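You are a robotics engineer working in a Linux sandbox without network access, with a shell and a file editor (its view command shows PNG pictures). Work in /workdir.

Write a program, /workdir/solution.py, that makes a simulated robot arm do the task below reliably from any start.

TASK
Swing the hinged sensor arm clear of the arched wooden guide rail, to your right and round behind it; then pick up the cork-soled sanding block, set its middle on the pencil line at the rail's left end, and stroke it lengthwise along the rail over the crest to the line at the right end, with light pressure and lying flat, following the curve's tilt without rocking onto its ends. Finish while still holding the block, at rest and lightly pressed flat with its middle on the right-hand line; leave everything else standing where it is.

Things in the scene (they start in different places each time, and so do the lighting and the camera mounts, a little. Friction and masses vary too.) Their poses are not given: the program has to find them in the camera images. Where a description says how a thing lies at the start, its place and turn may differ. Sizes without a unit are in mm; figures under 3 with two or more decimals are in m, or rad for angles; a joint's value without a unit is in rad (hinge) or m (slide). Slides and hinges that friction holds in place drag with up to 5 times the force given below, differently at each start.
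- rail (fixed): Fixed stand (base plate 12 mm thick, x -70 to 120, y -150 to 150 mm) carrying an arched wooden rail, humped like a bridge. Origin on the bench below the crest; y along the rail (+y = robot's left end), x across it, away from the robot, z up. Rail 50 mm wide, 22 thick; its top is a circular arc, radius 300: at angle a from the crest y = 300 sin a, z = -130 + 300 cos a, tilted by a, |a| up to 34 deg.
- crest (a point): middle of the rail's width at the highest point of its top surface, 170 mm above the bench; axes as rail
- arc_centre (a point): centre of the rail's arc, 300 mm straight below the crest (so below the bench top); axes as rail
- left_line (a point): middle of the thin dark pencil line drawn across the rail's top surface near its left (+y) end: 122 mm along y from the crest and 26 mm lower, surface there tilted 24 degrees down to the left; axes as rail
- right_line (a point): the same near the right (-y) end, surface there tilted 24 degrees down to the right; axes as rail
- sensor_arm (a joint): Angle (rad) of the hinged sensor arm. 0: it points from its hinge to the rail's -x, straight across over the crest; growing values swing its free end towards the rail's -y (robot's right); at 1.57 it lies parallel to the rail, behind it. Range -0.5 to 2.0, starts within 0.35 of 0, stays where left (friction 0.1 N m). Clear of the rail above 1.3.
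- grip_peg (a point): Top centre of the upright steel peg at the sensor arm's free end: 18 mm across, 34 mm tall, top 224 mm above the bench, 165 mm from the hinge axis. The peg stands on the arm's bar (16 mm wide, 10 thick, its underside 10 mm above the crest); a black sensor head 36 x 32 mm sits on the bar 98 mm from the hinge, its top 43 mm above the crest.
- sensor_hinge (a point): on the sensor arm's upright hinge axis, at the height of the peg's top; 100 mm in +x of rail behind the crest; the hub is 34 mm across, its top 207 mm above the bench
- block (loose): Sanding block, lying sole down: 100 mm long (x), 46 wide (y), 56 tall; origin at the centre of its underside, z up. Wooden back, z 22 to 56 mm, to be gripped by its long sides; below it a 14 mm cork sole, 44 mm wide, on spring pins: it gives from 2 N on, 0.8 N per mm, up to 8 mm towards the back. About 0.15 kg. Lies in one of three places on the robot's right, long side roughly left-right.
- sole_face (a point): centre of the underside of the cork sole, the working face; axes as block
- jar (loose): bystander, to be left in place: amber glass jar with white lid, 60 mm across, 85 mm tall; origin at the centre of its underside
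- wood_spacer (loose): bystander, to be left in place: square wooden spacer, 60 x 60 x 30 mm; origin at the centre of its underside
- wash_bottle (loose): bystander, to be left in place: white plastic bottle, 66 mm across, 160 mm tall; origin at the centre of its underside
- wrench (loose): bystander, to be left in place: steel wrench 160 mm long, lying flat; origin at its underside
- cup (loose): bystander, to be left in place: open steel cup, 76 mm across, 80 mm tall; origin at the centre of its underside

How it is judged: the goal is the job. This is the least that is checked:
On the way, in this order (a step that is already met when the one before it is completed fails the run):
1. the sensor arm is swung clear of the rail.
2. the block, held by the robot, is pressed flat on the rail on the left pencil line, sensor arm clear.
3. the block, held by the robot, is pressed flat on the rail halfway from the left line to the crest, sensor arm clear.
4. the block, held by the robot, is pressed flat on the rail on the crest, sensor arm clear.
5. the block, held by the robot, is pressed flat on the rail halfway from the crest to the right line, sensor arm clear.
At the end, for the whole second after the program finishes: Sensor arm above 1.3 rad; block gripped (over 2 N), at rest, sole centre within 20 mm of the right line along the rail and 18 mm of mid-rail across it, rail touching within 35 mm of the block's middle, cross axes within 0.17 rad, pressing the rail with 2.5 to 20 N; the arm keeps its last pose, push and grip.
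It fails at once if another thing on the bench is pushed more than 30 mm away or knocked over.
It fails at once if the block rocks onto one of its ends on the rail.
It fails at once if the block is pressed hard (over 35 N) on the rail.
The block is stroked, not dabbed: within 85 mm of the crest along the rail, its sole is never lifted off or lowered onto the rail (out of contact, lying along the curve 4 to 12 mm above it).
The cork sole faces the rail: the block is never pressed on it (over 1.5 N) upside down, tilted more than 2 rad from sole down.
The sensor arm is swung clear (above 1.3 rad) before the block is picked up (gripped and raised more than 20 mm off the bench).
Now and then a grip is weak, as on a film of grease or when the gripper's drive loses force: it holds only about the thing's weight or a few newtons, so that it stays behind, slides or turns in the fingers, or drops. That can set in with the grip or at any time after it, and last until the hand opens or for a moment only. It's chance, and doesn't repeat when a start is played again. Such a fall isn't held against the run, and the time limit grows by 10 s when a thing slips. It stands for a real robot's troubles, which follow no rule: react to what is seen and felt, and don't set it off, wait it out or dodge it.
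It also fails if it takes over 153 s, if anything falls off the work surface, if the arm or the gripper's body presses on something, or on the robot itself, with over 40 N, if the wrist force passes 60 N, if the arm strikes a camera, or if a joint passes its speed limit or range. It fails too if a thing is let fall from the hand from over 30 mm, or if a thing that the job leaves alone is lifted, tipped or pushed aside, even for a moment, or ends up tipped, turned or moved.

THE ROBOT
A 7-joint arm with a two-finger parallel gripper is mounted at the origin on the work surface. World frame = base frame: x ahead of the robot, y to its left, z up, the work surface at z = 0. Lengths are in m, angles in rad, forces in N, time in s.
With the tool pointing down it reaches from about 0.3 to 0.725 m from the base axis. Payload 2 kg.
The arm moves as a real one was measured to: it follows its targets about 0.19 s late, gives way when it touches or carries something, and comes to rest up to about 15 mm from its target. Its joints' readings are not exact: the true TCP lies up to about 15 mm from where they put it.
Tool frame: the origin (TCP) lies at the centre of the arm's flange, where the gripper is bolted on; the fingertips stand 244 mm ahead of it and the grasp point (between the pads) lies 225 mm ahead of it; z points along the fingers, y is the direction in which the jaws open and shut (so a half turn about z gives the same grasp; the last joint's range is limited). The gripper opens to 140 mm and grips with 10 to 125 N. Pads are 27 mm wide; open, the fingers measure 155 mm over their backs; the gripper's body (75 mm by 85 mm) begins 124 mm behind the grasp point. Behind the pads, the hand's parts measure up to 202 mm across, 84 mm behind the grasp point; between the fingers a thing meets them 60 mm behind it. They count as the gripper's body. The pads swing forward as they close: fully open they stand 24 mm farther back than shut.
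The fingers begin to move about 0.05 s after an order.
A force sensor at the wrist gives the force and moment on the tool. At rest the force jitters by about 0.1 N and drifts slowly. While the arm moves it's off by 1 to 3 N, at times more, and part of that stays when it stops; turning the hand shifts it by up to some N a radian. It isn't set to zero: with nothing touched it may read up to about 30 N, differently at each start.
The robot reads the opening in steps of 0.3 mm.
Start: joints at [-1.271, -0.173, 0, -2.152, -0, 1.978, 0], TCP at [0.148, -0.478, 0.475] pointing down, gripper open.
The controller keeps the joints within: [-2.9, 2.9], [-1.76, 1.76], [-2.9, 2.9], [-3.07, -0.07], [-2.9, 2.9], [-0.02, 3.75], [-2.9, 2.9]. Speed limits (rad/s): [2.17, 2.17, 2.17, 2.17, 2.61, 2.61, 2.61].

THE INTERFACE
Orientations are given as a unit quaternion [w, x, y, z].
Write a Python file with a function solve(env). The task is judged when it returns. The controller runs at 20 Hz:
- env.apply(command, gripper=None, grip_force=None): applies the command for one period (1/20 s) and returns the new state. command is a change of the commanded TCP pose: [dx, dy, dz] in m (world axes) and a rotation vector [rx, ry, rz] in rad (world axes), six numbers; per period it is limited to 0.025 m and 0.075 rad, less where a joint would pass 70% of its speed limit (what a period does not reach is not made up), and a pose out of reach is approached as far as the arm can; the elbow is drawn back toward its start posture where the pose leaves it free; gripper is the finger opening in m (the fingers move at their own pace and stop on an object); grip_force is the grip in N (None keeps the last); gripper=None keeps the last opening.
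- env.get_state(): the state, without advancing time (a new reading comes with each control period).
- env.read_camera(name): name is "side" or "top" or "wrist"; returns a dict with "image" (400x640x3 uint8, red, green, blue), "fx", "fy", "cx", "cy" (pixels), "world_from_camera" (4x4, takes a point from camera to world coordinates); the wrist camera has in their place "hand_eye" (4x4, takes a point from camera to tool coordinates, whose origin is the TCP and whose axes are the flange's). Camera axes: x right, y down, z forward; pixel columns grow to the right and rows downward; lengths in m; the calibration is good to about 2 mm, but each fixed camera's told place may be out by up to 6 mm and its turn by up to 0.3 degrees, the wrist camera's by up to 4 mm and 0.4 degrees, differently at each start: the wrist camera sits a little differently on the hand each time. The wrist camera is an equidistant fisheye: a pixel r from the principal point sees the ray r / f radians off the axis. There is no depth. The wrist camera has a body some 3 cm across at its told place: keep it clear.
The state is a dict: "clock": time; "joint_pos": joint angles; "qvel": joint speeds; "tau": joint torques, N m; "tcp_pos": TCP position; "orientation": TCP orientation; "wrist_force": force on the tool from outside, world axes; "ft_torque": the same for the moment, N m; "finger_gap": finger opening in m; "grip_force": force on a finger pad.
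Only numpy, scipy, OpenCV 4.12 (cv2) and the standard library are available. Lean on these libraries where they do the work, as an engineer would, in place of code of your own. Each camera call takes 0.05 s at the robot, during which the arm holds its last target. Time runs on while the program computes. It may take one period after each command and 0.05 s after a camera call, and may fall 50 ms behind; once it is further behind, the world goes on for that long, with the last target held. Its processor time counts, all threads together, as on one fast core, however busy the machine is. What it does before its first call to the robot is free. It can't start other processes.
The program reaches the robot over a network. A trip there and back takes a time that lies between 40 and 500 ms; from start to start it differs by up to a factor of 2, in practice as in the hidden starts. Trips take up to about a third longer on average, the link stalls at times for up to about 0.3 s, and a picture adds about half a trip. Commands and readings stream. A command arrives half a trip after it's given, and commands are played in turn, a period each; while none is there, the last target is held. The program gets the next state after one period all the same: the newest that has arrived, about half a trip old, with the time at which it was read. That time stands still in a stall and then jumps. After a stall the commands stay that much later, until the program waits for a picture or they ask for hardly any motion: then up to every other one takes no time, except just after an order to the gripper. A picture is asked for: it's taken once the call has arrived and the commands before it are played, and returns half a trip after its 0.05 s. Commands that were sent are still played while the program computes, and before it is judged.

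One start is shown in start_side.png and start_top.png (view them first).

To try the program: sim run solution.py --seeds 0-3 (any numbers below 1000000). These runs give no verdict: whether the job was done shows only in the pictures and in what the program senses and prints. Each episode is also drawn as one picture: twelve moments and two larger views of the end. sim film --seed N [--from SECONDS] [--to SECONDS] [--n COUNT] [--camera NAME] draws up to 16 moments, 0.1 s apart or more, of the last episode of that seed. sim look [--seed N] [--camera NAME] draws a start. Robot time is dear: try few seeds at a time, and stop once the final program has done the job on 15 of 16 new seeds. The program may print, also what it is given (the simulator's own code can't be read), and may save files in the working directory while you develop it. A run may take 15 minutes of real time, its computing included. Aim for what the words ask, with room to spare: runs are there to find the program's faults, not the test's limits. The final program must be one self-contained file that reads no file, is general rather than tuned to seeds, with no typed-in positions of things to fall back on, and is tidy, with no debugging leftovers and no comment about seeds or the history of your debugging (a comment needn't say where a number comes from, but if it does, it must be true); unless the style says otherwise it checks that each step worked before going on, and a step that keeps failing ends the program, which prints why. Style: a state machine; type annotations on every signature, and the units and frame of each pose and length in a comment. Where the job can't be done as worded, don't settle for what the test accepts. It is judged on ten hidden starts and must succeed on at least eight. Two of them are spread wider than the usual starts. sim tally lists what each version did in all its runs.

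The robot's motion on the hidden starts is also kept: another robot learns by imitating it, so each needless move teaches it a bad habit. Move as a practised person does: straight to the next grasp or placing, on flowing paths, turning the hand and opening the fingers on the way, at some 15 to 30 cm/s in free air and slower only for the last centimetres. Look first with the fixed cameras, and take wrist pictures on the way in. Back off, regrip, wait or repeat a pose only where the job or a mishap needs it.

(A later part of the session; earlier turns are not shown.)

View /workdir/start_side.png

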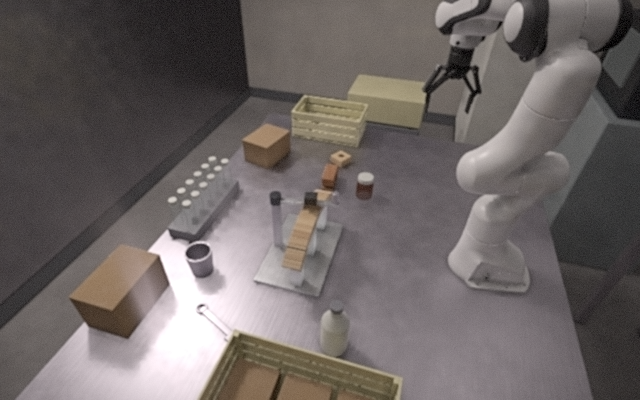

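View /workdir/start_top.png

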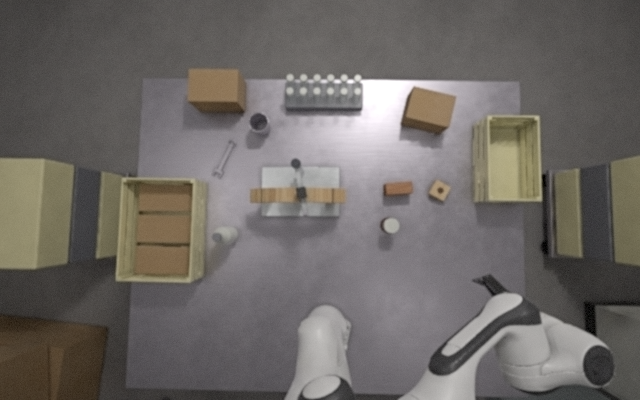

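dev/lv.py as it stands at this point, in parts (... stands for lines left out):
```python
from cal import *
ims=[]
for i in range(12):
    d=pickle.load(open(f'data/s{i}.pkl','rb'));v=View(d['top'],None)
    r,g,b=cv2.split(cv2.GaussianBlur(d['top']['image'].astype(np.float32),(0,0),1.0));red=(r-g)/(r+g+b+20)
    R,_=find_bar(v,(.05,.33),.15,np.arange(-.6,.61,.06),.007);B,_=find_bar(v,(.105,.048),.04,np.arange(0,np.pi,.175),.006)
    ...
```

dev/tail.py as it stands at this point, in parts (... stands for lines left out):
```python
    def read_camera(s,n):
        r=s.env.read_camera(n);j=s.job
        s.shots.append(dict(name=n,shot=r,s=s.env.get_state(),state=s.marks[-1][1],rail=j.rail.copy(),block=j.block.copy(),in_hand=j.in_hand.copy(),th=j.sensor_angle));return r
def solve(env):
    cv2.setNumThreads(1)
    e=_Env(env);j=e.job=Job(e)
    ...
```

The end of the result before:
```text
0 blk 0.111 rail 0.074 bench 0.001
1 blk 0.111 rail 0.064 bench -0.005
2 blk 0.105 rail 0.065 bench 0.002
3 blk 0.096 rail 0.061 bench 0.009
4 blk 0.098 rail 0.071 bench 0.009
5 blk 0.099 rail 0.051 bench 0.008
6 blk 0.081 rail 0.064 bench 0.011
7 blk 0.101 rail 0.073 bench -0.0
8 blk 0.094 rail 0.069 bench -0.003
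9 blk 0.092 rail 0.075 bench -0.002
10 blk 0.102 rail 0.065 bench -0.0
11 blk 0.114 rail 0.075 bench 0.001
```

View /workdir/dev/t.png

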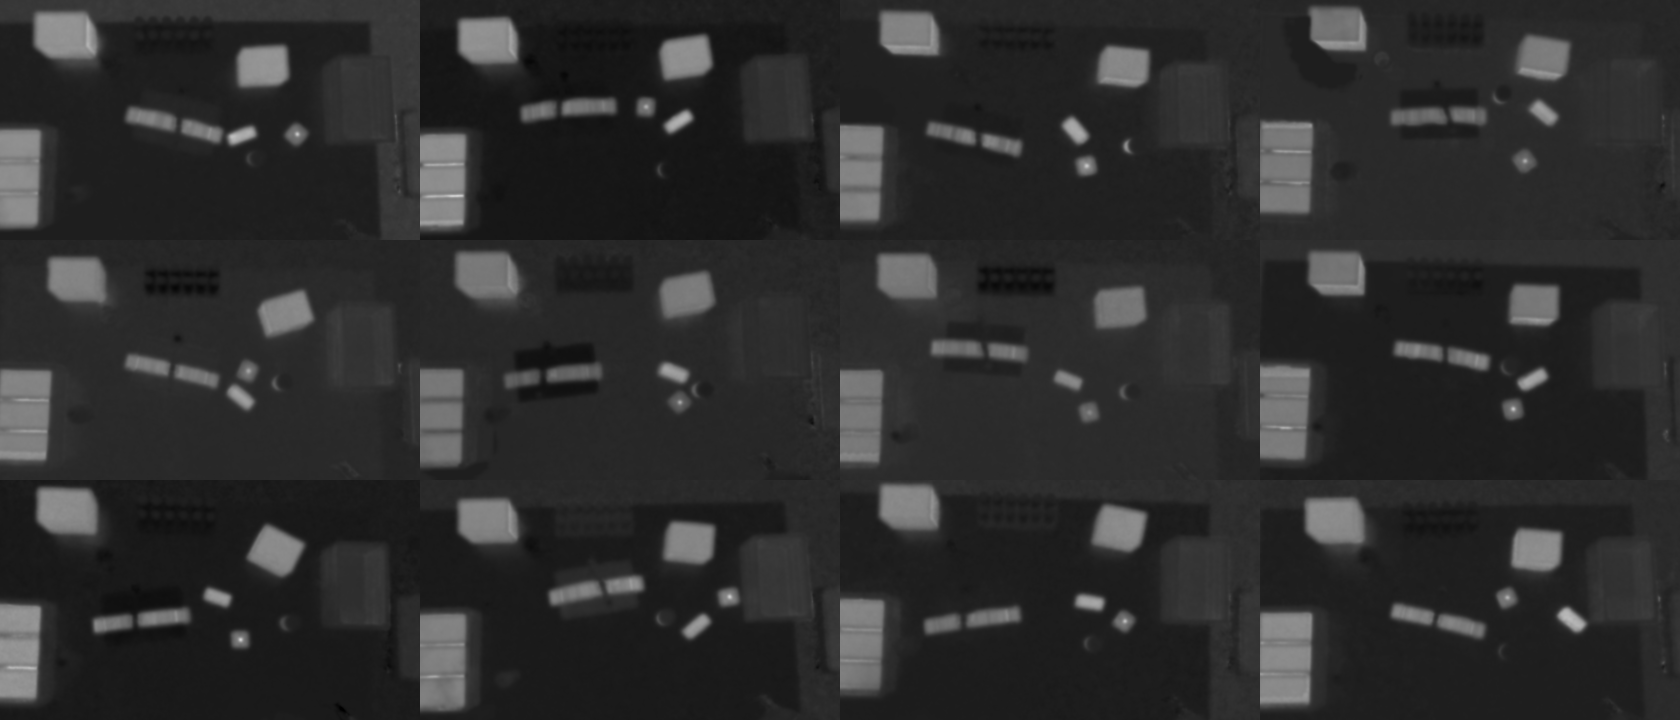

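```bash
cd /workdir; cp solution.py dev/old/v1.py; python3 - <<'E'
s=open('solution.py').read()
head=s[:s.index('# ------------------------------------------------------------------- robot')]
def rep(a,b):
    global head
    assert a in head,a
    head=head.replace(a,b)
rep(head[head.index('# The block (m, block frame).'):head.index('# ---------------------------------------------------------------- geometry')],'''# The block (m, block frame).
BLOCK_LENGTH, BLOCK_WIDTH, BLOCK_HEIGHT = 0.100, 0.046, 0.056
BACK_BOTTOM = 0.022                 # underside of the wooden back
BACK_ROUNDING = 0.006               # radius of the back's edges
GRIP_HEIGHT = 0.044                 # grasp point above the sole
BLOCK_WEIGHT = 1.5                  # N
SOLE_PRELOAD, SOLE_STIFFNESS, SOLE_TRAVEL = 2.0, 800.0, 0.008   # N, N/m, m

# The robot. Each link is (a in m, d in m, alpha in rad), modified Denavit-Hartenberg.
LINKS = ((0, 0.333, 0), (0, 0, -math.pi / 2), (0, 0.316, math.pi / 2), (0.0825, 0, math.pi / 2),
         (-0.0825, 0.384, -math.pi / 2), (0, 0, math.pi / 2), (0.088, 0.107, math.pi / 2))
# True minus read joint angles (rad), calibrated from wrist pictures of the rail and the block.
JOINT_OFFSETS = np.array([0.0063, -0.0025, 0.0006, -0.0055, 0.0167, -0.0094, -0.0067])
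PERIOD = 0.05                       # s
GRASP_OFFSET = 0.225                # m, TCP to grasp point along tool z
REACH = 0.720                       # m from the base axis, tool pointing down
WRIST_RANGE = 2.62                  # rad of the last joint that are used
FAST, SLOW = 0.28, 0.09             # m/s in free air and for the last centimetres
TURN_RATE = 1.25                    # rad/s
BUMP = 18.0                         # N that stop a move

# How the job is done.
TRAVEL_HEIGHT = 0.28                # m, grasp point height at which the fingers clear the peg
PEG_OPENING, BLOCK_OPENING = 0.055, 0.072   # m between the pads
PEG_GRIP, BLOCK_GRIP = 25.0, 60.0           # N
SWING_GOALS = (1.5, 1.72)           # rad, least and preferred final angle of the sensor arm
PRESS = 6.5                         # N on the rail
PRESS_DEPTH = 0.012                 # m of target below the surface that give about PRESS
STROKE_SPEED = 0.065                # m/s along the rail
LEVEL = 0.12                        # rad from the crest within which the loose block stays put
MAX_SETBACKS = 4                    # of one kind, before the job is given up


''')
rep('''def hand_down(''','''def flange(joints: Array) -> Array:
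    """TCP pose for joint angles (rad)."""
    result = np.eye(4)
    for (a, d, alpha), angle in zip(LINKS, joints):
        ca, sa, c, s = math.cos(alpha), math.sin(alpha), math.cos(angle), math.sin(angle)
        result = result @ np.array([[c, -s, 0, a], [s * ca, c * ca, -sa, -d * sa],
                                    [s * sa, c * sa, ca, d * ca], [0, 0, 0, 1]])
    return result


def hand_down(''')
rep('result[:3, :3] = Rotation.from_rotvec(rotvec).as_matrix()','result[:3, :3] = cv2.Rodrigues(np.array(rotvec, dtype=float))[0]')
rep(head[head.index("            cv2.GaussianBlur(shot"):head.index("    def project(")],'''            cv2.GaussianBlur(shot["image"].astype(np.float32), (0, 0), 0.9))
        self.red = red
        # About 40 on the block's back, 27 on the rail and 0 on grey, in light or shade.
        self.wood = 400 * (red - green) / (red + green + blue + 20)

''')
rep(head[head.index("def block_shape"):head.index("def outline(")],'''def block_shape(held: bool) -> Shape:
    """The edges of the block's back; if held, without those mirrored in the pads."""
    bounds = np.array([[-BLOCK_LENGTH / 2, -BLOCK_WIDTH / 2, BACK_BOTTOM],
                       [BLOCK_LENGTH / 2, BLOCK_WIDTH / 2, BLOCK_HEIGHT]])
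    axes = np.eye(3)
    rows = []
    for i, j, k in ((0, 1, 2), (1, 2, 0), (2, 0, 1)):
        for along in np.arange(bounds[0, i] + 0.007, bounds[1, i] - 0.006, 0.004):
            if held and i == 0 and -0.008 < along < 0.026:
                continue
            for end_j, end_k in ((0, 0), (0, 1), (1, 0), (1, 1)):
                point = along * axes[i] + bounds[end_j, j] * axes[j] + bounds[end_k, k] * axes[k]
                faces = (2 * end_j - 1) * axes[j], (2 * end_k - 1) * axes[k]
                rows.append((point - BACK_ROUNDING * sum(faces), axes[i], *faces))
    table = np.array(rows)
    return Shape(table[:, 0], table[:, 1], table[:, 2:], BACK_ROUNDING, np.zeros((0, 3)))


RAIL, BLOCK, HELD_BLOCK = rail_shape(), block_shape(False), block_shape(True)


''')
rep("rounding: Array     # m, radius of the edge at each point","rounding: float     # m, how far the surface lies outside the points")
rep("np.zeros(len(rows)), np.array(marks)","0.0, np.array(marks)")
rep("shape.rounding[keep, None] * outward","shape.rounding * outward")
rep('''search(view, view.warmth, place(where, points), outward @ where[:3, :3].T,
                        reach, 1)]''','''search(view, view.wood, place(where, points), outward @ where[:3, :3].T, reach, 1)]''')
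rep('''(peak > before) & (peak >= after) & (peak > max(1.0, 0.35 * np.percentile(peak, 75)))''','''(peak > before) & (peak >= after) & (peak > max(0.5, 0.2 * np.percentile(peak, 75)))''')
rep('''loss="soft_l1", f_scale=reach / 4, max_nfev=6''','''loss="cauchy", f_scale=reach / 2, max_nfev=8''')
rep('''def find_bar(view: View, size: Vector, height: float, yaws: Array,
             cell: float) -> tuple[Array, float]:
    """Find a free-standing wooden rectangle of size (m) at a height (m) within the arm's reach.

    Returns the pose on the bench under it, x along its first side, and a score up to 1.
    """
''','''def find_bar(view: View, wood: Array, size: Vector, height: float, yaws: Array) -> Array:
    """Find a free-standing wooden rectangle of size (m) at a height (m) within the arm's reach.

    Returns the pose on the bench under it, with x along its first side.
    """
    cell = 0.006    # m
''')
rep("plan = cv2.remap(view.wood,","plan = cv2.remap(wood,")
rep('''    return (pose((x[row, column], y[row, column], 0), (0, 0, yaws[turn])),
            float(scores[turn][row, column]))
''','''    return pose((x[row, column], y[row, column], 0), (0, 0, yaws[turn]))


def find_rail(view: View) -> tuple[Array, float]:
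    """The rail's pose in the top camera's picture, and the share of its outline seen."""
    guess = find_bar(view, view.wood, (RAIL_WIDTH, 0.33), 0.15, np.arange(-0.7, 0.71, 0.07))
    return fit(view, RAIL, guess, (0.02, 0.02, 0, 0, 0, 0.1), (4, 2))


def find_block(view: View, rail: Array) -> tuple[Array, float]:
    """The block's pose in the top camera's picture, and the share of its outline seen."""
    wood = view.wood.copy()
    corners = view.project(place(rail, RAIL.points)).round().astype(np.int32)
    cv2.fillConvexPoly(wood, cv2.convexHull(corners), 0.0)
    guess = find_bar(view, wood, (BLOCK_LENGTH, BLOCK_WIDTH), 0.045, np.arange(0, math.pi, 0.175))
    return fit(view, BLOCK, guess, (0.02, 0.02, 0, 0, 0, 0.3), (3, 2))
''')
tail='''# ------------------------------------------------------------------- robot

class Robot:
    """Streams hand poses to the arm and keeps track of what it senses."""

    def __init__(self, env: Any) -> None:
        self.env = env
        state = env.get_state()
        self.bias_world = np.array(state["wrist_force"])    # N, world axes
        self.bias_hand = np.zeros(3)                        # N, hand axes
        self.free = True        # the hand touches nothing fixed, so readings show the bias
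        self.free_readings: deque[tuple[Array, Array]] = deque(maxlen=600)
        self.grips: deque[float] = deque(maxlen=6)          # N on a pad, latest readings
        self.sense(state)
        self.target = self.held_at = self.hand      # hand poses: commanded, last holding something
        self.sent = flange(state["joint_pos"])      # commanded TCP pose as the controller has it

    def sense(self, state: dict[str, Any]) -> None:
        """Take in a new reading."""
        self.state = state
        self.tcp = flange(state["joint_pos"] + JOINT_OFFSETS)   # true TCP pose
        self.hand = self.tcp @ pose((0, 0, GRASP_OFFSET))       # true hand pose
        self.gap = float(state["finger_gap"])                   # m
        self.grips.append(float(state["grip_force"]))
        laden = self.around(BLOCK_WIDTH)
        if laden:
            self.held_at = self.hand
        reading = state["wrist_force"] + np.array([0, 0, BLOCK_WEIGHT * laden])
        if self.free:
            self.free_readings.append((self.tcp[:3, :3], reading))
        # Contact force on the hand or on the block in it (N, world axes).
        self.force = reading - self.bias_world - self.tcp[:3, :3] @ self.bias_hand

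    def around(self, width: float) -> bool:
        """Whether the fingers have stopped on something of about that width (m)."""
        return abs(self.gap - width) < 0.005

    def squeezes(self, grip: float) -> bool:
        """Whether the pads have lately felt at least half of a grip (N)."""
        return max(self.grips) > grip / 2

    def tare(self) -> None:
        """Fit the force sensor's bias: a part fixed in the world and a part turning with the hand."""
        turns, readings = (np.array(part) for part in zip(*self.free_readings))
        design = np.concatenate([np.broadcast_to(np.eye(3), turns.shape), turns], axis=2)
        design = np.r_[design.reshape(-1, 6), np.eye(6)[3:]]
        self.bias_hand = np.linalg.lstsq(design, np.r_[readings.ravel(), 0, 0, 0])[0][3:]
        self.bias_world = np.mean(readings[-8:] - turns[-8:] @ self.bias_hand, axis=0)

    def step(self, target: Array, opening: Optional[float] = None,
             grip: Optional[float] = None) -> None:
        """Command a hand pose, and a finger opening (m) and grip (N), for one period."""
        as_read = flange(self.state["joint_pos"]) @ pose((0, 0, GRASP_OFFSET))
        command = nudged(target, difference(self.hand, as_read)) @ pose((0, 0, -GRASP_OFFSET))
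        self.sense(self.env.apply(difference(self.sent, command), gripper=opening, grip_force=grip))
        self.target, self.sent = target, command

    def hold(self, duration: float, until: Callable[[], bool] = lambda: False) -> bool:
        """Keep the target for a duration (s), or until a condition is met; True if it was."""
        for _ in range(round(duration / PERIOD)):
            if until():
                return True
            self.step(self.target)
        return until()

    def follow(self, poses: Sequence[Array], opening: Optional[float] = None,
               sound: Callable[[], bool] = lambda: True) -> bool:
        """Play hand poses, setting a finger opening (m) on the way.

        Stops and returns False if a condition is lost, or on a bump, to which it gives way.
        """
        for index, target in enumerate(poses):
            self.step(target, None if index else opening)
            if np.linalg.norm(self.force) > BUMP:
                for retreat in path(self.target, [(raised(self.hand, 0.005), FAST)], 0.2):
                    self.step(retreat)
                self.hold(1.0, lambda: np.linalg.norm(self.force) < BUMP / 2)
                return False
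            if not sound():
                return False
        return True

    def travel(self, goal: Array, opening: float) -> bool:
        """Take the empty hand to a pose, over the stand if it lies any way off."""
        legs = [(goal, FAST)]
        if np.linalg.norm((goal - self.target)[:2, 3]) > 0.04:
            if goal[2, 3] < TRAVEL_HEIGHT:
                legs.insert(0, (raised(goal, TRAVEL_HEIGHT - 0.015 - goal[2, 3]), FAST))
            if self.target[2, 3] < TRAVEL_HEIGHT - 0.035:
                legs.insert(0, (raised(self.target, TRAVEL_HEIGHT - self.target[2, 3]), 0.2))
        return self.follow(path(self.target, legs), opening)

    def look(self, camera: str, settle: float = 0.25) -> View:
        """Take a picture, after giving the arm a time (s) to catch up with its target."""
        self.hold(settle)
        shot = self.env.read_camera(camera)
        self.sense(self.env.get_state())
        return View(shot, self.tcp)

    def close_on(self, width: float, grip: float) -> bool:
        """Close the fingers with a grip (N); True once they squeeze a thing of that width (m)."""
        self.hold(0.15)
        self.step(self.target, 0.0, grip)
        return self.hold(1.8, lambda: self.around(width) and self.grips[-1] > grip / 2)

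    def release(self, opening: float) -> None:
        """Open the fingers (m) and give them time to let go."""
        self.step(self.target, opening)
        self.hold(0.1)


# --------------------------------------------------------------------- job

class State(Enum):
    SURVEY = auto()
    REACH_PEG = auto()
    GRIP_PEG = auto()
    SWING = auto()
    REACH_BLOCK = auto()
    GRIP_BLOCK = auto()
    CARRY = auto()
    SET_DOWN = auto()
    STROKE = auto()
    FINISH = auto()
    PUT_BACK = auto()       # this state and the next two follow a mishap only
    SEEK_BLOCK = auto()
    REGRIP = auto()
    DONE = auto()


class GiveUp(Exception):
    """The job cannot be finished; the message says why."""


class Lie(NamedTuple):
    """How the held block lies on the rail."""
    angle: float    # rad, arc angle of the sole's centre
    height: float   # m, of the unloaded sole above the surface
    across: float   # m, from mid-rail along the rail's x
    tilt: float     # rad, by which the block leans more to the left than the surface


class Job:
    """The state machine: the method named after a state does its step and returns the next."""

    def __init__(self, env: Any) -> None:
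        self.robot = Robot(env)
        self.home = self.robot.hand     # hand pose out of the top camera's way
        self.setbacks: Counter[str] = Counter()
        self.rail = np.eye(4)           # rail pose
        self.block = np.eye(4)          # block pose on the bench
        self.in_hand = np.eye(4)        # block pose, hand frame
        self.sensor_angle = 0.0         # rad
        self.angle = LINE               # rad, commanded arc angle of the sole
        self.stroked_to = LINE          # rad, how far the stroke has come with unbroken pressure
        self.depth = PRESS_DEPTH        # m, commanded below the surface
        self.trim_across = 0.0          # m, along the rail's x
        self.trim_tilt = 0.0            # rad
        self.contacts: deque[tuple[float, float]] = deque(maxlen=8)     # (N pressed, m sunk)

    def run(self) -> None:
        """Run the states in turn until the job is done."""
        state = State.SURVEY
        while state is not State.DONE:
            state = getattr(self, state.name.lower())()

    def setback(self, why: str, remedy: State) -> State:
        """Note a failed step and name the state that mends it; give up if it keeps failing."""
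        self.setbacks[why] += 1
        if self.setbacks[why] >= MAX_SETBACKS:
            raise GiveUp(f"{why}, {MAX_SETBACKS} times")
        print(f"{why}; next: {remedy.name}")
        return remedy

    # The sensor arm.

    def peg(self, angle: float) -> Array:
        """World point (m) at which the peg is gripped when the sensor arm is at an angle (rad)."""
        return place(self.rail @ sensor_frame(angle), (PEG_RADIUS, 0, PEG_TOP - 0.003))

    def peg_grasp(self) -> Array:
        """Hand pose on the peg, the jaws as nearly along the swing as the last joint allows."""
        peg = self.peg(self.sensor_angle)
        return hand_down(peg, max(yaw_of(self.rail) + self.sensor_angle - math.pi,
                                  math.atan2(peg[1], peg[0]) - WRIST_RANGE))

    def survey(self) -> State:
        """Find the rail, the sensor arm and the block with the top camera."""
        view = self.robot.look("top", 0.0)
        self.rail, rail_seen = find_rail(view)
        self.block, block_seen = find_block(view, self.rail)
        if min(rail_seen, block_seen) < 0.5:
            return self.setback("the top camera does not show the rail and the block", State.SURVEY)
        self.sensor_angle = find_sensor_angle(view, self.rail, -0.5, 0.6)
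        return State.REACH_PEG

    def reach_peg(self) -> State:
        """Come in over the peg and sharpen the rail's and the peg's places with the wrist camera."""
        if not self.robot.travel(raised(self.peg_grasp(), 0.085), PEG_OPENING):
            return self.setback("bumped on the way to the peg", State.REACH_PEG)
        view = self.robot.look("wrist")
        rail, seen = fit(view, RAIL, slid_onto_wood(view, RAIL, self.rail, 0.03),
                         (0.02, 0.02, 0.004, 0.002, 0.002, 0.03))
        if seen < 0.35:
            return self.setback("the wrist camera does not show the rail", State.REACH_PEG)
        self.block[:2, 3] += (rail - self.rail)[:2, 3]
        self.rail = rail
        self.sensor_angle = find_sensor_angle(view, rail, self.sensor_angle - 0.2,
                                              self.sensor_angle + 0.2)
        return State.GRIP_PEG

    def grip_peg(self) -> State:
        """Lower the fingers round the peg and close them."""
        robot, grasp = self.robot, self.peg_grasp()
        robot.tare()
        robot.free = False
        down = path(robot.target, [(raised(grasp, 0.035), 0.18), (grasp, SLOW)], 0.4)
        if robot.follow(down) and robot.close_on(PEG_WIDTH, PEG_GRIP):
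            return State.SWING
        robot.release(PEG_OPENING)
        return self.setback("missed the peg", State.REACH_PEG)

    def swing(self) -> State:
        """Lead the peg round its hinge, turning the hand with it."""
        robot, start = self.robot, self.sensor_angle
        goal = max((angle for angle in np.linspace(*SWING_GOALS, 12)
                    if np.hypot(*self.peg(angle)[:2]) < REACH), default=SWING_GOALS[0])
        yaw = yaw_of(robot.target) - start

        def has_peg() -> bool:
            if robot.around(PEG_WIDTH):
                x, y, _ = place(np.linalg.inv(self.rail @ sensor_frame(0)), robot.hand[:3, 3])
                self.sensor_angle = math.atan2(y, x)
            return robot.around(PEG_WIDTH)

        arc = [hand_down(self.peg(angle), yaw + angle) for angle in sweep(start, goal, 1.0, 0.6)]
        swung = (robot.follow(arc, sound=has_peg)
                 and robot.hold(1.5, lambda: has_peg() and self.sensor_angle > goal - 0.1))
        robot.release(PEG_OPENING)
        if not swung:
            return self.setback("the peg did not come round with the hand", State.REACH_PEG)
        return State.REACH_BLOCK

    # Fetching the block.

    def block_grasp(self) -> Array:
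        """Hand pose on the block's long sides, with the wrist camera towards the robot's left."""
        return hand_down(place(self.block, (0, 0, GRIP_HEIGHT)),
                         yaw_of(self.block) % math.pi - math.pi)

    def hand_for(self, block: Array) -> Array:
        """Hand pose that puts the held block at a pose given in the rail frame."""
        return self.rail @ block @ np.linalg.inv(self.in_hand)

    def see_block_in_hand(self, view: View) -> Optional[Array]:
        """The block's pose (hand frame) in a wrist picture, or None if it is not made out."""
        guess = slid_onto_wood(view, HELD_BLOCK, self.robot.hand @ self.in_hand, 0.03, 0.006)
        block, seen = fit(view, HELD_BLOCK, guess, (0.02, 0.005, 0.02, 0, 0.3, 0.02), (14, 7, 3, 2))
        return np.linalg.inv(self.robot.hand) @ block if seen > 0.55 else None

    def update_in_hand(self, seen: Array) -> float:
        """Take over the block's pose as seen (hand frame); returns a clear turn of it (rad), or 0.

        Its height and tilt in the fingers are known better from the grasp, unless it has slipped.
        """
        change = difference(self.in_hand, seen)
        slid, turned = abs(change[2]) > 0.006, abs(change[4]) > 0.09
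        self.in_hand = nudged(self.in_hand, change * (1, 1, slid or turned, 0, turned, 0))
        return change[4] * turned

    def reach_block(self) -> State:
        """Come in over the block and sharpen its pose with the wrist camera."""
        if not self.robot.travel(raised(self.block_grasp(), 0.11), BLOCK_OPENING):
            return self.setback("bumped on the way to the block", State.SEEK_BLOCK)
        view = self.robot.look("wrist")
        block, seen = fit(view, BLOCK, slid_onto_wood(view, BLOCK, self.block, 0.03),
                          (0.02, 0.02, 0.003, 0, 0, 0.2), (10, 5, 2))
        if seen < 0.7:
            return self.setback("the block does not lie sole down under the hand", State.SEEK_BLOCK)
        self.block = raised(block, -block[2, 3])
        return State.GRIP_BLOCK

    def grip_block(self) -> State:
        """Lower the fingers along the block's sides and close them."""
        robot, grasp = self.robot, self.block_grasp()
        aim = nudged(grasp, difference(robot.hand, robot.target) * (1, 1, 0, 1, 1, 0))
        down = path(robot.target, [(raised(aim, 0.06), 0.18), (aim, SLOW)], 0.4)
        if not (robot.follow(down) and robot.close_on(BLOCK_WIDTH, BLOCK_GRIP)):
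            robot.release(BLOCK_OPENING)
            return self.setback("no firm grip on the block", State.REACH_BLOCK)
        self.note_grasp(pose(self.block[:3, 3], (0, 0, yaw_of(grasp))), 0.0)
        return State.CARRY

    def note_grasp(self, block: Array, across: float) -> None:
        """Record how a block at that pose sits in the closed fingers, across (m) along hand y."""
        change = difference(pose(rotvec=(math.pi, 0, 0)), np.linalg.inv(self.robot.hand) @ block)
        self.in_hand = nudged(pose((0, across, 0), (math.pi, 0, 0)), change * (1, 0, 1, 0, 1, 0))

    def carry_way(self) -> list[Array]:
        """Hand poses from the block's place, past the front of the rail, to beside the left line."""
        return [raised(self.block_grasp(), 0.14),
                self.hand_for(pose((-0.04, -0.12, 0.205), (0, 0, -math.pi / 2))),
                self.hand_for(on_arc(0.05, 0.045, -0.055)),
                self.hand_for(on_arc(LINE - 0.06, 0.04, -0.055) @ pose(rotvec=(0, -0.06, 0)))]

    def firm(self) -> bool:
        """Whether the fingers are on the block with their full force."""
        return self.robot.around(BLOCK_WIDTH) and self.robot.squeezes(BLOCK_GRIP)

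    def lost_block(self) -> State:
        """The block is gone from the fingers: it stayed behind, or it fell."""
        self.robot.free = False
        self.robot.release(BLOCK_OPENING)
        low = self.robot.held_at[2, 3] < GRIP_HEIGHT + 0.07
        return self.setback("lost the block", State.REACH_BLOCK if low else State.SEEK_BLOCK)

    def carry(self) -> State:
        """Lift the block, bring it beside the left line and look at the two together."""
        robot = self.robot
        robot.free = True
        way = path(robot.target, list(zip(self.carry_way(), (0.22, FAST, FAST, 0.2))))
        view = robot.look("wrist") if robot.follow(way, sound=self.firm) else None
        if not robot.around(BLOCK_WIDTH):
            return self.lost_block()
        if view is None:
            return self.setback("the grip gave way on the way to the rail", State.PUT_BACK)
        seen = self.see_block_in_hand(view)
        if seen is None or self.update_in_hand(seen):
            return self.setback("the block turned in the fingers", State.PUT_BACK)
        rail, rail_seen = fit(view, RAIL, self.rail, (0.008, 0.008, 0.002, 0, 0, 0.005), (10, 4, 2))
        if rail_seen > 0.3:
            self.rail = rail
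        return State.SET_DOWN

    def put_back(self) -> State:
        """Stand the block where it came from and let go, so as to grip it afresh."""
        robot, grasp = self.robot, self.block_grasp()
        robot.free = False
        corners = [(x, 0, 0) for x in (-BLOCK_LENGTH / 2, BLOCK_LENGTH / 2)]
        rest = raised(grasp, place(self.in_hand, corners)[:, 2].max() - GRIP_HEIGHT)
        along = (np.linalg.inv(self.rail) @ robot.target)[1, 3]
        passed = [(way, FAST) for way in reversed(self.carry_way()[:3])
                  if (np.linalg.inv(self.rail) @ way)[1, 3] < along - 0.02]
        robot.follow(path(robot.target, passed + [(raised(rest, 0.02), 0.2), (rest, SLOW)]),
                     sound=lambda: robot.around(BLOCK_WIDTH))
        robot.hold(0.2)
        if not robot.around(BLOCK_WIDTH):
            return self.lost_block()
        if robot.target[2, 3] > rest[2, 3] + 0.025:
            return self.setback("bumped while putting the block back", State.PUT_BACK)
        robot.release(BLOCK_OPENING)
        return State.REACH_BLOCK

    def seek_block(self) -> State:
        """Get out of the top camera's way and find where the block has come to rest."""
        self.robot.travel(raised(self.home, TRAVEL_HEIGHT - self.home[2, 3]), BLOCK_OPENING)
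        self.block, seen = find_block(self.robot.look("top"), self.rail)
        if seen < 0.4:
            return self.setback("the top camera does not show the block", State.SEEK_BLOCK)
        x, y, _ = place(np.linalg.inv(self.rail), self.block[:3, 3])
        if -0.105 < x < 0.19 and abs(y) < 0.215:
            raise GiveUp("the block has fallen too close to the stand for the hand to reach it")
        return State.REACH_BLOCK

    # Stroking.

    def lie(self) -> Lie:
        """How the block lies, by the measured hand pose."""
        block = np.linalg.inv(self.rail) @ self.robot.hand @ self.in_hand
        x, y, z = block[:3, 3] - ARC_CENTRE
        angle = math.atan2(y, z)
        return Lie(angle, math.hypot(y, z) - ARC_RADIUS, x,
                   math.atan2(block[1, 2], block[2, 2]) - angle)

    def pressing_pose(self, angle: float, across: float = 0.0) -> Array:
        """Hand pose that presses the block on at an arc angle (rad), across (m) off mid-rail."""
        return self.hand_for(on_arc(angle, -self.depth, self.trim_across + across)
                             @ pose(rotvec=(0, -self.trim_tilt, 0)))

    def feel(self) -> None:
        """Note the force on the sole, and how much lower the hand is than the sole's give allows."""
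        force = self.robot.force @ (self.robot.hand @ self.in_hand)[:3, 2]
        give = np.clip((force - SOLE_PRELOAD) / SOLE_STIFFNESS, 0, SOLE_TRAVEL)
        self.contacts.append((force, -self.lie().height - give))

    def pressure(self) -> float:
        """Force (N) on the sole over the last few readings."""
        return float(np.mean(self.contacts, axis=0)[0])

    def slipping(self) -> bool:
        """Whether the grip has gone weak, or the fingers have slid down the block."""
        return not self.firm() or np.mean(self.contacts, axis=0)[1] > 0.008

    def press(self, angle: float) -> None:
        """One period at an arc angle (rad), holding the pressure, the middle and the tilt."""
        lie = self.lie()
        rate = np.clip(0.0008 * (PRESS - self.contacts[-1][0]), -0.012, 0.004)     # m/s
        self.depth = min(self.depth + rate * PERIOD, 0.026)
        self.trim_across = np.clip(self.trim_across - 0.5 * lie.across * PERIOD, -0.015, 0.015)
        self.trim_tilt = np.clip(self.trim_tilt - 0.5 * lie.tilt * PERIOD, -0.06, 0.06)
        # Moving to the right, the arm drifts away from its base (m); lean against that.
        pace = max(self.angle - angle, 0.0) * ARC_RADIUS / PERIOD / STROKE_SPEED
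        drift = (0.005 + 0.012 * angle) * min(1.5 * pace, 1.0)
        self.angle = angle
        self.robot.step(self.pressing_pose(angle, -drift))
        self.feel()

    def rub_to(self, goal: float) -> bool:
        """Slide the pressed block to an arc angle (rad); False if it slips in the fingers."""
        for angle in sweep(self.angle, goal, STROKE_SPEED / ARC_RADIUS, 0.8):
            self.press(angle)
            if self.slipping():
                return False
            self.note_progress()
        return True

    def note_progress(self) -> None:
        """Extend the stroked stretch if the block is pressed on at its end."""
        angle = self.lie().angle
        if self.pressure() > 3.0 and self.stroked_to - 0.1 < angle < self.stroked_to:
            self.stroked_to = angle

    def settle(self) -> bool:
        """Press in place until the block rests there with the right force; False if it does not."""
        self.feel()
        for _ in range(round(5.0 / PERIOD)):
            self.press(self.angle)
            if self.slipping():
                return False
            self.note_progress()
            lie = self.lie()
            if (-2.0 < self.pressure() - PRESS < 3.0 and abs(lie.angle - self.angle) < 0.035
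                    and abs(lie.tilt) < 0.06 and abs(lie.across) < 0.008):
                return True
        return False

    def land(self, legs: Sequence[tuple[Array, float]]) -> bool:
        """Go through legs (hand pose, m/s) to press on the rail; True once the block rests there."""
        robot = self.robot
        for target in path(robot.target, [*legs, (self.pressing_pose(self.angle), 0.035)], 0.4):
            if robot.free and self.lie().height < 0.02:
                robot.tare()
                robot.free = False
            if not robot.follow([target], sound=lambda: robot.around(BLOCK_WIDTH)):
                return False
        robot.hold(1.0, lambda: robot.force @ robot.hand[:3, 2] < -SOLE_PRELOAD - 1)
        robot.hold(0.1)
        self.contacts.clear()
        return self.settle()

    def slipped(self) -> State:
        """The block could not be kept pressed on the rail."""
        if not self.robot.around(BLOCK_WIDTH):
            return self.lost_block()
        return self.setback("the block does not stay pressed on the rail", State.REGRIP)

    def set_down(self) -> State:
        """Set the block's middle on the left line, square to the surface, and press lightly."""
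        self.angle = self.stroked_to = LINE
        self.depth, self.trim_across, self.trim_tilt = PRESS_DEPTH, 0.0, 0.0
        if not self.land([(self.hand_for(on_arc(LINE, 0.028)), 0.15),
                          (self.hand_for(on_arc(LINE, 0.008)), SLOW)]):
            return self.slipped()
        return State.STROKE

    def stroke(self) -> State:
        """Stroke to the right line, first going back for any stretch that a slip left out."""
        resume = min(self.stroked_to + 0.15, LINE)
        if self.stroked_to < 0.05 - LINE:
            resume = self.angle
        if self.angle < resume and not (self.rub_to(resume) and self.settle()):
            return self.slipped()
        return State.FINISH if self.rub_to(-LINE) else self.slipped()

    def finish(self) -> State:
        """Check by touch and by eye that the block rests on the right line."""
        if not self.settle():
            return self.slipped()
        if self.stroked_to > 0.05 - LINE:
            return self.setback("the pressure broke off during the stroke", State.STROKE)
        seen = self.see_block_in_hand(self.robot.look("wrist", 0.0))
        self.contacts.clear()
        if seen is None or not self.settle():
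            return self.slipped()
        change = difference(self.in_hand, seen)
        if abs(change[0]) > 0.007 or abs(change[4]) > 0.09:
            return self.slipped()
        return State.DONE

    def regrip(self) -> State:
        """Ease the block along to where it lies safely by itself, and grip it afresh there."""
        robot = self.robot
        robot.free = False
        self.depth = min(self.depth, -self.lie().height)
        level = float(np.clip(self.angle, -LEVEL, LEVEL))
        glide = [self.pressing_pose(angle)
                 for angle in sweep(self.angle, level, STROKE_SPEED / ARC_RADIUS, 0.6)]
        robot.follow(path(robot.target, [(glide[0], SLOW)], 0.2) + glide,
                     sound=lambda: robot.around(BLOCK_WIDTH))
        seen = self.see_block_in_hand(robot.look("wrist"))
        if not robot.around(BLOCK_WIDTH):
            return self.lost_block()
        across = self.in_hand[1, 3]
        if seen is not None:
            self.update_in_hand(seen)
        lie = self.lie()
        self.angle = lie.angle
        block = self.rail @ on_arc(lie.angle, 0.0, lie.across)
        grasp = block @ pose((0, across, GRIP_HEIGHT), (math.pi, 0, 0))
        robot.release(BLOCK_OPENING)
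        robot.follow(path(robot.target, [(grasp, SLOW)], 0.3))
        if not robot.close_on(BLOCK_WIDTH, BLOCK_GRIP):
            return self.slipped()
        self.note_grasp(block, across)
        self.depth, self.trim_across, self.trim_tilt = PRESS_DEPTH, 0.0, 0.0
        return State.STROKE if self.land([]) else self.slipped()


def solve(env: Any) -> None:
    """Do the job, or print why it could not be done."""
    cv2.setNumThreads(1)
    try:
        Job(env).run()
    except GiveUp as reason:
        print(f"Giving up: {reason}.")
'''
rep('''def path(start''','''def sweep(start: float, goal: float, rate: float, blend: float) -> Array:
    """Angles (rad), one per period, from start to goal at a rate (rad/s), eased over blend (s)."""
    return eased(np.array([[start], [goal]]), [max(abs(goal - start) / rate, 1e-3)], blend)[:, 0]


def path(start''')
rep('''guess: Array, span: float) -> Array:
    """The guessed pose, slid up to span (m) in its x and y to put its outline round wood."""''','''guess: Array, span_x: float,
                   span_y: float) -> Array:
    """The guessed pose, slid within spans (m) of its x and y to put its outline round wood."""''')
rep('''    steps = np.arange(-span, span + 1e-6, 0.003)
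    shifts = np.array([(x, y, 0.0) for x in steps for y in steps])
''','''    shifts = np.array([(x, y, 0.0) for x in np.arange(-span_x, span_x + 1e-6, 0.003)
                       for y in np.arange(-span_y, span_y + 1e-6, 0.003)])
''')
tail=tail.replace("self.rail, 0.03),","self.rail, 0.03, 0.03),").replace("self.block, 0.03),","self.block, 0.03, 0.03),")
rep("import deque","import Counter, deque");rep("Iterator, ","NamedTuple, ")
open('solution.py','w').write(head+tail)
E
cat > dev/t2.py <<'E'
import sys,pickle,time
sys.path.insert(0,'/workdir');from solution import *
cv2.setNumThreads(1);np.set_printoptions(precision=4,suppress=True,linewidth=170)
for i in range(12):
    d=pickle.load(open(f'data/s{i}.pkl','rb'));t=time.time();v=View(d['top'],None)
    R,a=find_rail(v);B,b=find_block(v,R);print(i,R[:2,3],round(yaw_of(R),3),round(a,2),B[:2,3],round(yaw_of(B),2),round(b,2),round(find_sensor_angle(v,R,-.5,.6),2),round(time.time()-t,2))
E
cd dev; python3 t2.py
python3 - <<'E'
s=open('tail.py').read()
s=s.replace("def solve(env):",'''_fit=fit;_fits=[]
def fit(view,shape,guess,*a):
    T,q=_fit(view,shape,guess,*a);_fits.append('%s%.2f'%('R' if shape is RAIL else 'B' if shape is BLOCK else 'H',q));return T,q
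def _report(e):
    L=e.log;j=e.job;print('fits',*_fits,'| rail',j.rail[:3,3],'%.2f'%yaw_of(j.rail),'sensor %.2f'%j.sensor_angle)
    for x in e.shots:
        if x['state'] in('carry','finish','regrip'):
            T=flange(x['s']['joint_pos']+JOINT_OFFSETS);j.robot.hand=T@pose((0,0,.225));k=j.in_hand;j.in_hand=x['in_hand']
            sn=j.see_block_in_hand(View(x['shot'],T));j.in_hand=k
            print('  inhand',x['state'],None if sn is None else difference(x['in_hand'],sn)[[0,1,2,4]])
    S=[l for l in L if l['state'] in('stroke','finish')]
    if S:
        F=np.array([-l['force']@l['hand'][:3,2] for l in S]);lie=np.array([l['lie'] for l in S]);Fm=np.convolve(F,np.ones(8)/8,'valid')
        sink=np.convolve(-lie[:,1]-np.clip((F-2)/800,0,.008),np.ones(8)/8,'valid')*1e3
        print('  F %.1f..%.1f end %.1f sink %.1f..%.1f across %.1f..%.1f tilt %.3f..%.3f start %.1f end %.1f/%.1f mm'%(Fm.min(),Fm.max(),Fm[-1],sink.min(),sink.max(),lie[:,2].min()*1e3,lie[:,2].max()*1e3,lie[:,3].min(),lie[:,3].max(),(lie[0,0]-LINE)*300,(lie[-1,0]+LINE)*300,lie[-1,2]*1e3))
def solve(env):''')
open('tail.py','w').write(s)
E
```

```bash
cd /workdir; bash dev/run.sh 2-7
```

```text
0 [0.5336 0.02  ] -0.243 0.98 [ 0.502  -0.2281] 1.95 1.0 0.2 0.2
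1 [0.5867 0.1238] 0.067 0.95 [ 0.5472 -0.2818] 2.12 1.0 -0.2 0.2
2 [0.7975 0.4681] 0.075 0.25 [ 0.5291 -0.2085] 0.72 1.0 0.19 0.22
3 [0.5433 0.0329] 0.046 0.94 [ 0.5759 -0.3643] 0.9 1.0 0.33 0.21
4 [0.5127 0.0482] -0.212 0.98 [ 0.4273 -0.2068] 0.89 1.0 0.05 0.19
5 [0.4858 0.168 ] 0.097 0.94 [ 0.4984 -0.2757] 1.19 0.99 -0.14 0.22
6 [0.5845 0.1413] -0.063 0.98 [ 0.4904 -0.1815] 1.24 1.0 0.29 0.21
7 [0.5591 0.02  ] -0.135 0.98 [ 0.4919 -0.319 ] 2.06 1.0 0.15 0.16
8 [0.4729 0.1281] 0.14 0.97 [ 0.571 -0.145] 1.26 1.0 -0.12 0.12
9 [0.5928 0.018 ] 0.141 0.98 [ 0.4594 -0.3553] 2.21 1.0 0.24 0.12
10 [0.4533 0.1636] 0.166 0.94 [ 0.5342 -0.2655] 1.46 1.0 -0.15 0.14
11 [0.4736 0.0282] -0.234 0.96 [ 0.4792 -0.4739] 0.85 1.0 -0.06 0.22
```

```text
seed 2: ran (4.71 s, 0.17 s of it while the program computed)
  peaks (forces smoothed over 0.04 s; joint_speed as a share of its limit): {'wrist_N': 0.06, 'joint_speed': 0.0}
  printed:
    the top camera does not show the rail and the block; next: SURVEY
    the top camera does not show the rail and the block; next: SURVEY
    the top camera does not show the rail and the block; next: SURVEY
    Traceback (most recent call last):
      File "/workdir/dev/logged.py", line 933, in solve
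        try: j.run()
             ~~~~~^^
      File "/workdir/dev/logged.py", line 531, in run
        state = getattr(self, state.name.lower())()
      File "/workdir/dev/logged.py", line 929, in g
        e.marks.append((j.robot.state['clock'],n));return f()
                                                          ~^^
      File "/workdir/dev/logged.py", line 559, in survey
        return self.setback("the top camera does not show the rail and the block", State.SURVEY)
               ~~~~~~~~~~~~^^^^^^^^^^^^^^^^^^^^^^^^^^^^^^^^^^^^^^^^^^^^^^^^^^^^^^^^^^^^^^^^^^^^^
      File "/workdir/dev/logged.py", line 537, in setback
        raise GiveUp(f"{why}, {MAX_SETBACKS} times")
    program.GiveUp: the top camera does not show the rail and the block, 4 times
    
    ID 395517 survey@0.0 survey@0.6 survey@1.4 survey@2.2
    fits R0.25 B1.00 R0.25 B1.00 R0.24 B1.00 R0.25 B0.99 | rail [0.7978 0.4688 0.    ] 0.07 sensor 0.00
seed 3: ran (35.9 s, 0.12 s of it while the program computed)
  peaks (forces smoothed over 0.04 s; joint_speed as a share of its limit): {'wrist_N': 6.76, 'joint_speed': 0.5}
  printed:
    the block does not stay pressed on the rail; next: REGRIP
    ID 408547 survey@0.0 reach_peg@0.4 grip_peg@4.1 swing@6.0 reach_block@8.6 grip_block@11.8 carry@13.9 set_down@18.2 regrip@20.4 stroke@26.3 finish@33.3
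    fits R0.94 B1.00 R0.91 B0.96 H0.77 R0.46 H0.80 H0.91 | rail [0.5446 0.0423 0.0099] 0.04 sensor 1.64
      inhand carry [-0.0003  0.0009  0.0004 -0.0648]
      inhand regrip [-0.002   0.0002  0.0039 -0.0978]
      inhand finish [ 0.0018 -0.      0.0127  0.0619]
      F 4.7..7.3 end 7.3 sink -3.3..0.6 across -4.8..5.0 tilt -0.025..0.023 start -90.4 end -0.1/-0.2 mm
seed 4: ran (29.72 s, 0.05 s of it while the program computed)
  peaks (forces smoothed over 0.04 s; joint_speed as a share of its limit): {'wrist_N': 7.57, 'joint_speed': 0.49}
  printed:
    ID 385144 survey@0.0 reach_peg@0.6 grip_peg@4.4 swing@6.4 reach_block@9.3 grip_block@12.8 carry@15.0 set_down@19.0 stroke@22.2 finish@26.9
    fits R0.98 B1.00 R0.88 B0.99 H0.77 R0.36 H0.77 | rail [ 0.5204  0.0467 -0.0032] -0.20 sensor 1.63
      inhand carry [ 0.0003  0.0012  0.0088 -0.0457]
      inhand finish [-0.002   0.0001 -0.0024 -0.0817]
      F 4.2..5.6 end 4.8 sink 3.9..6.9 across -0.0..3.9 tilt -0.035..0.020 start -0.8 end 0.1/2.2 mm
seed 5: ran (28.97 s, 0.12 s of it while the program computed)
  peaks (forces smoothed over 0.04 s; joint_speed as a share of its limit): {'wrist_N': 10.52, 'joint_speed': 0.5}
  printed:
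    ID 394041 survey@0.0 reach_peg@0.4 grip_peg@4.6 swing@6.5 reach_block@9.5 grip_block@13.1 carry@15.2 set_down@19.7 stroke@21.8 finish@26.5
    fits R0.94 B0.99 R0.86 B1.00 H0.68 R0.47 H0.77 | rail [0.4883 0.1751 0.0031] 0.10 sensor 1.63
      inhand carry [-0.0005 -0.0004  0.0029  0.0162]
      inhand finish [0.002  0.0004 0.0061 0.0038]
      F 4.5..6.3 end 6.0 sink 0.8..4.2 across -1.8..3.5 tilt -0.027..0.020 start -0.9 end -0.7/1.3 mm
seed 6: ran (60.88 s, 0.12 s of it while the program computed)
  peaks (forces smoothed over 0.04 s; joint_speed as a share of its limit): {'wrist_N': 6.19, 'joint_speed': 0.46}
  printed:
    the block does not stay pressed on the rail; next: REGRIP
    the block does not stay pressed on the rail; next: REGRIP
    the block does not stay pressed on the rail; next: REGRIP
    Traceback (most recent call last):
      File "/workdir/dev/logged.py", line 933, in solve
        try: j.run()
             ~~~~~^^
      File "/workdir/dev/logged.py", line 531, in run
        state = getattr(self, state.name.lower())()
      File "/workdir/dev/logged.py", line 929, in g
        e.marks.append((j.robot.state['clock'],n));return f()
                                                          ~^^
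      File "/workdir/dev/logged.py", line 853, in finish
        return self.slipped()
               ~~~~~~~~~~~~^^
      File "/workdir/dev/logged.py", line 821, in slipped
        return self.setback("the block does not stay pressed on the rail", State.REGRIP)
               ~~~~~~~~~~~~^^^^^^^^^^^^^^^^^^^^^^^^^^^^^^^^^^^^^^^^^^^^^^^^^^^^^^^^^^^^^
      File "/workdir/dev/logged.py", line 537, in setback
        raise GiveUp(f"{why}, {MAX_SETBACKS} times")
    program.GiveUp: the block does not stay pressed on the rail, 4 times
    
    ID 421208 survey@0.0 reach_peg@0.4 grip_peg@4.4 swing@6.3 reach_block@8.8 grip_block@12.0 carry@14.2 set_down@18.3 stroke@20.1 finish@24.9 regrip@26.1 stroke@31.9 finish@34.1 regrip@37.0 stroke@43.1 finish@45.3 regrip@48.7 stroke@54.5 finish@56.7
    fits R0.98 B1.00 R0.94 B1.00 H0.88 R0.42 H0.79 H0.79 H0.70 H0.62 H0.66 H0.68 H0.55 | rail [0.5924 0.1413 0.0032] -0.05 sensor 1.63
      inhand carry [ 0.0024  0.0002 -0.0005  0.0341]
      inhand finish [-0.0076 -0.0003 -0.0071 -0.1168]
      inhand regrip [-0.0014 -0.0008 -0.0026  0.019 ]
      inhand finish [-0.0125  0.0003 -0.0135 -0.3489]
      inhand regrip [-0.0025 -0.0012 -0.0004 -0.114 ]
      inhand finish [-0.007   0.0002 -0.013  -0.3284]
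      inhand regrip [-0.0004 -0.0023 -0.0061 -0.0966]
      inhand finish [-0.0013 -0.0005 -0.014  -0.2623]
      F 4.2..6.1 end 5.2 sink -1.0..3.5 across -7.1..11.4 tilt -0.039..0.032 start -3.8 end -6.2/6.8 mm
seed 7: ran (28.02 s, 0.07 s of it while the program computed)
  peaks (forces smoothed over 0.04 s; joint_speed as a share of its limit): {'wrist_N': 5.53, 'joint_speed': 0.48}
  printed:
    ID 380884 survey@0.0 reach_peg@0.4 grip_peg@4.1 swing@6.0 reach_block@8.7 grip_block@11.8 carry@13.9 set_down@18.1 stroke@20.9 finish@25.6
    fits R0.98 B1.00 R0.95 B0.97 H0.73 R0.50 H0.80 | rail [0.566  0.0232 0.0053] -0.12 sensor 1.64
      inhand carry [ 0.0018  0.002   0.0033 -0.0536]
      inhand finish [ 0.0007 -0.      0.0041 -0.0257]
      F 4.6..6.1 end 6.0 sink 3.6..5.8 across -0.6..2.8 tilt -0.026..0.022 start -1.5 end -2.4/-0.6 mm
seed 3 drawn, picture: /workdir/pics/film_26_3.png
seed 4 drawn, picture: /workdir/pics/film_26_4.png
seed 5 drawn, picture: /workdir/pics/film_26_5.png
seed 6 drawn, picture: /workdir/pics/film_26_6.png
seed 7 drawn, picture: /workdir/pics/film_26_7.png
6 run
```

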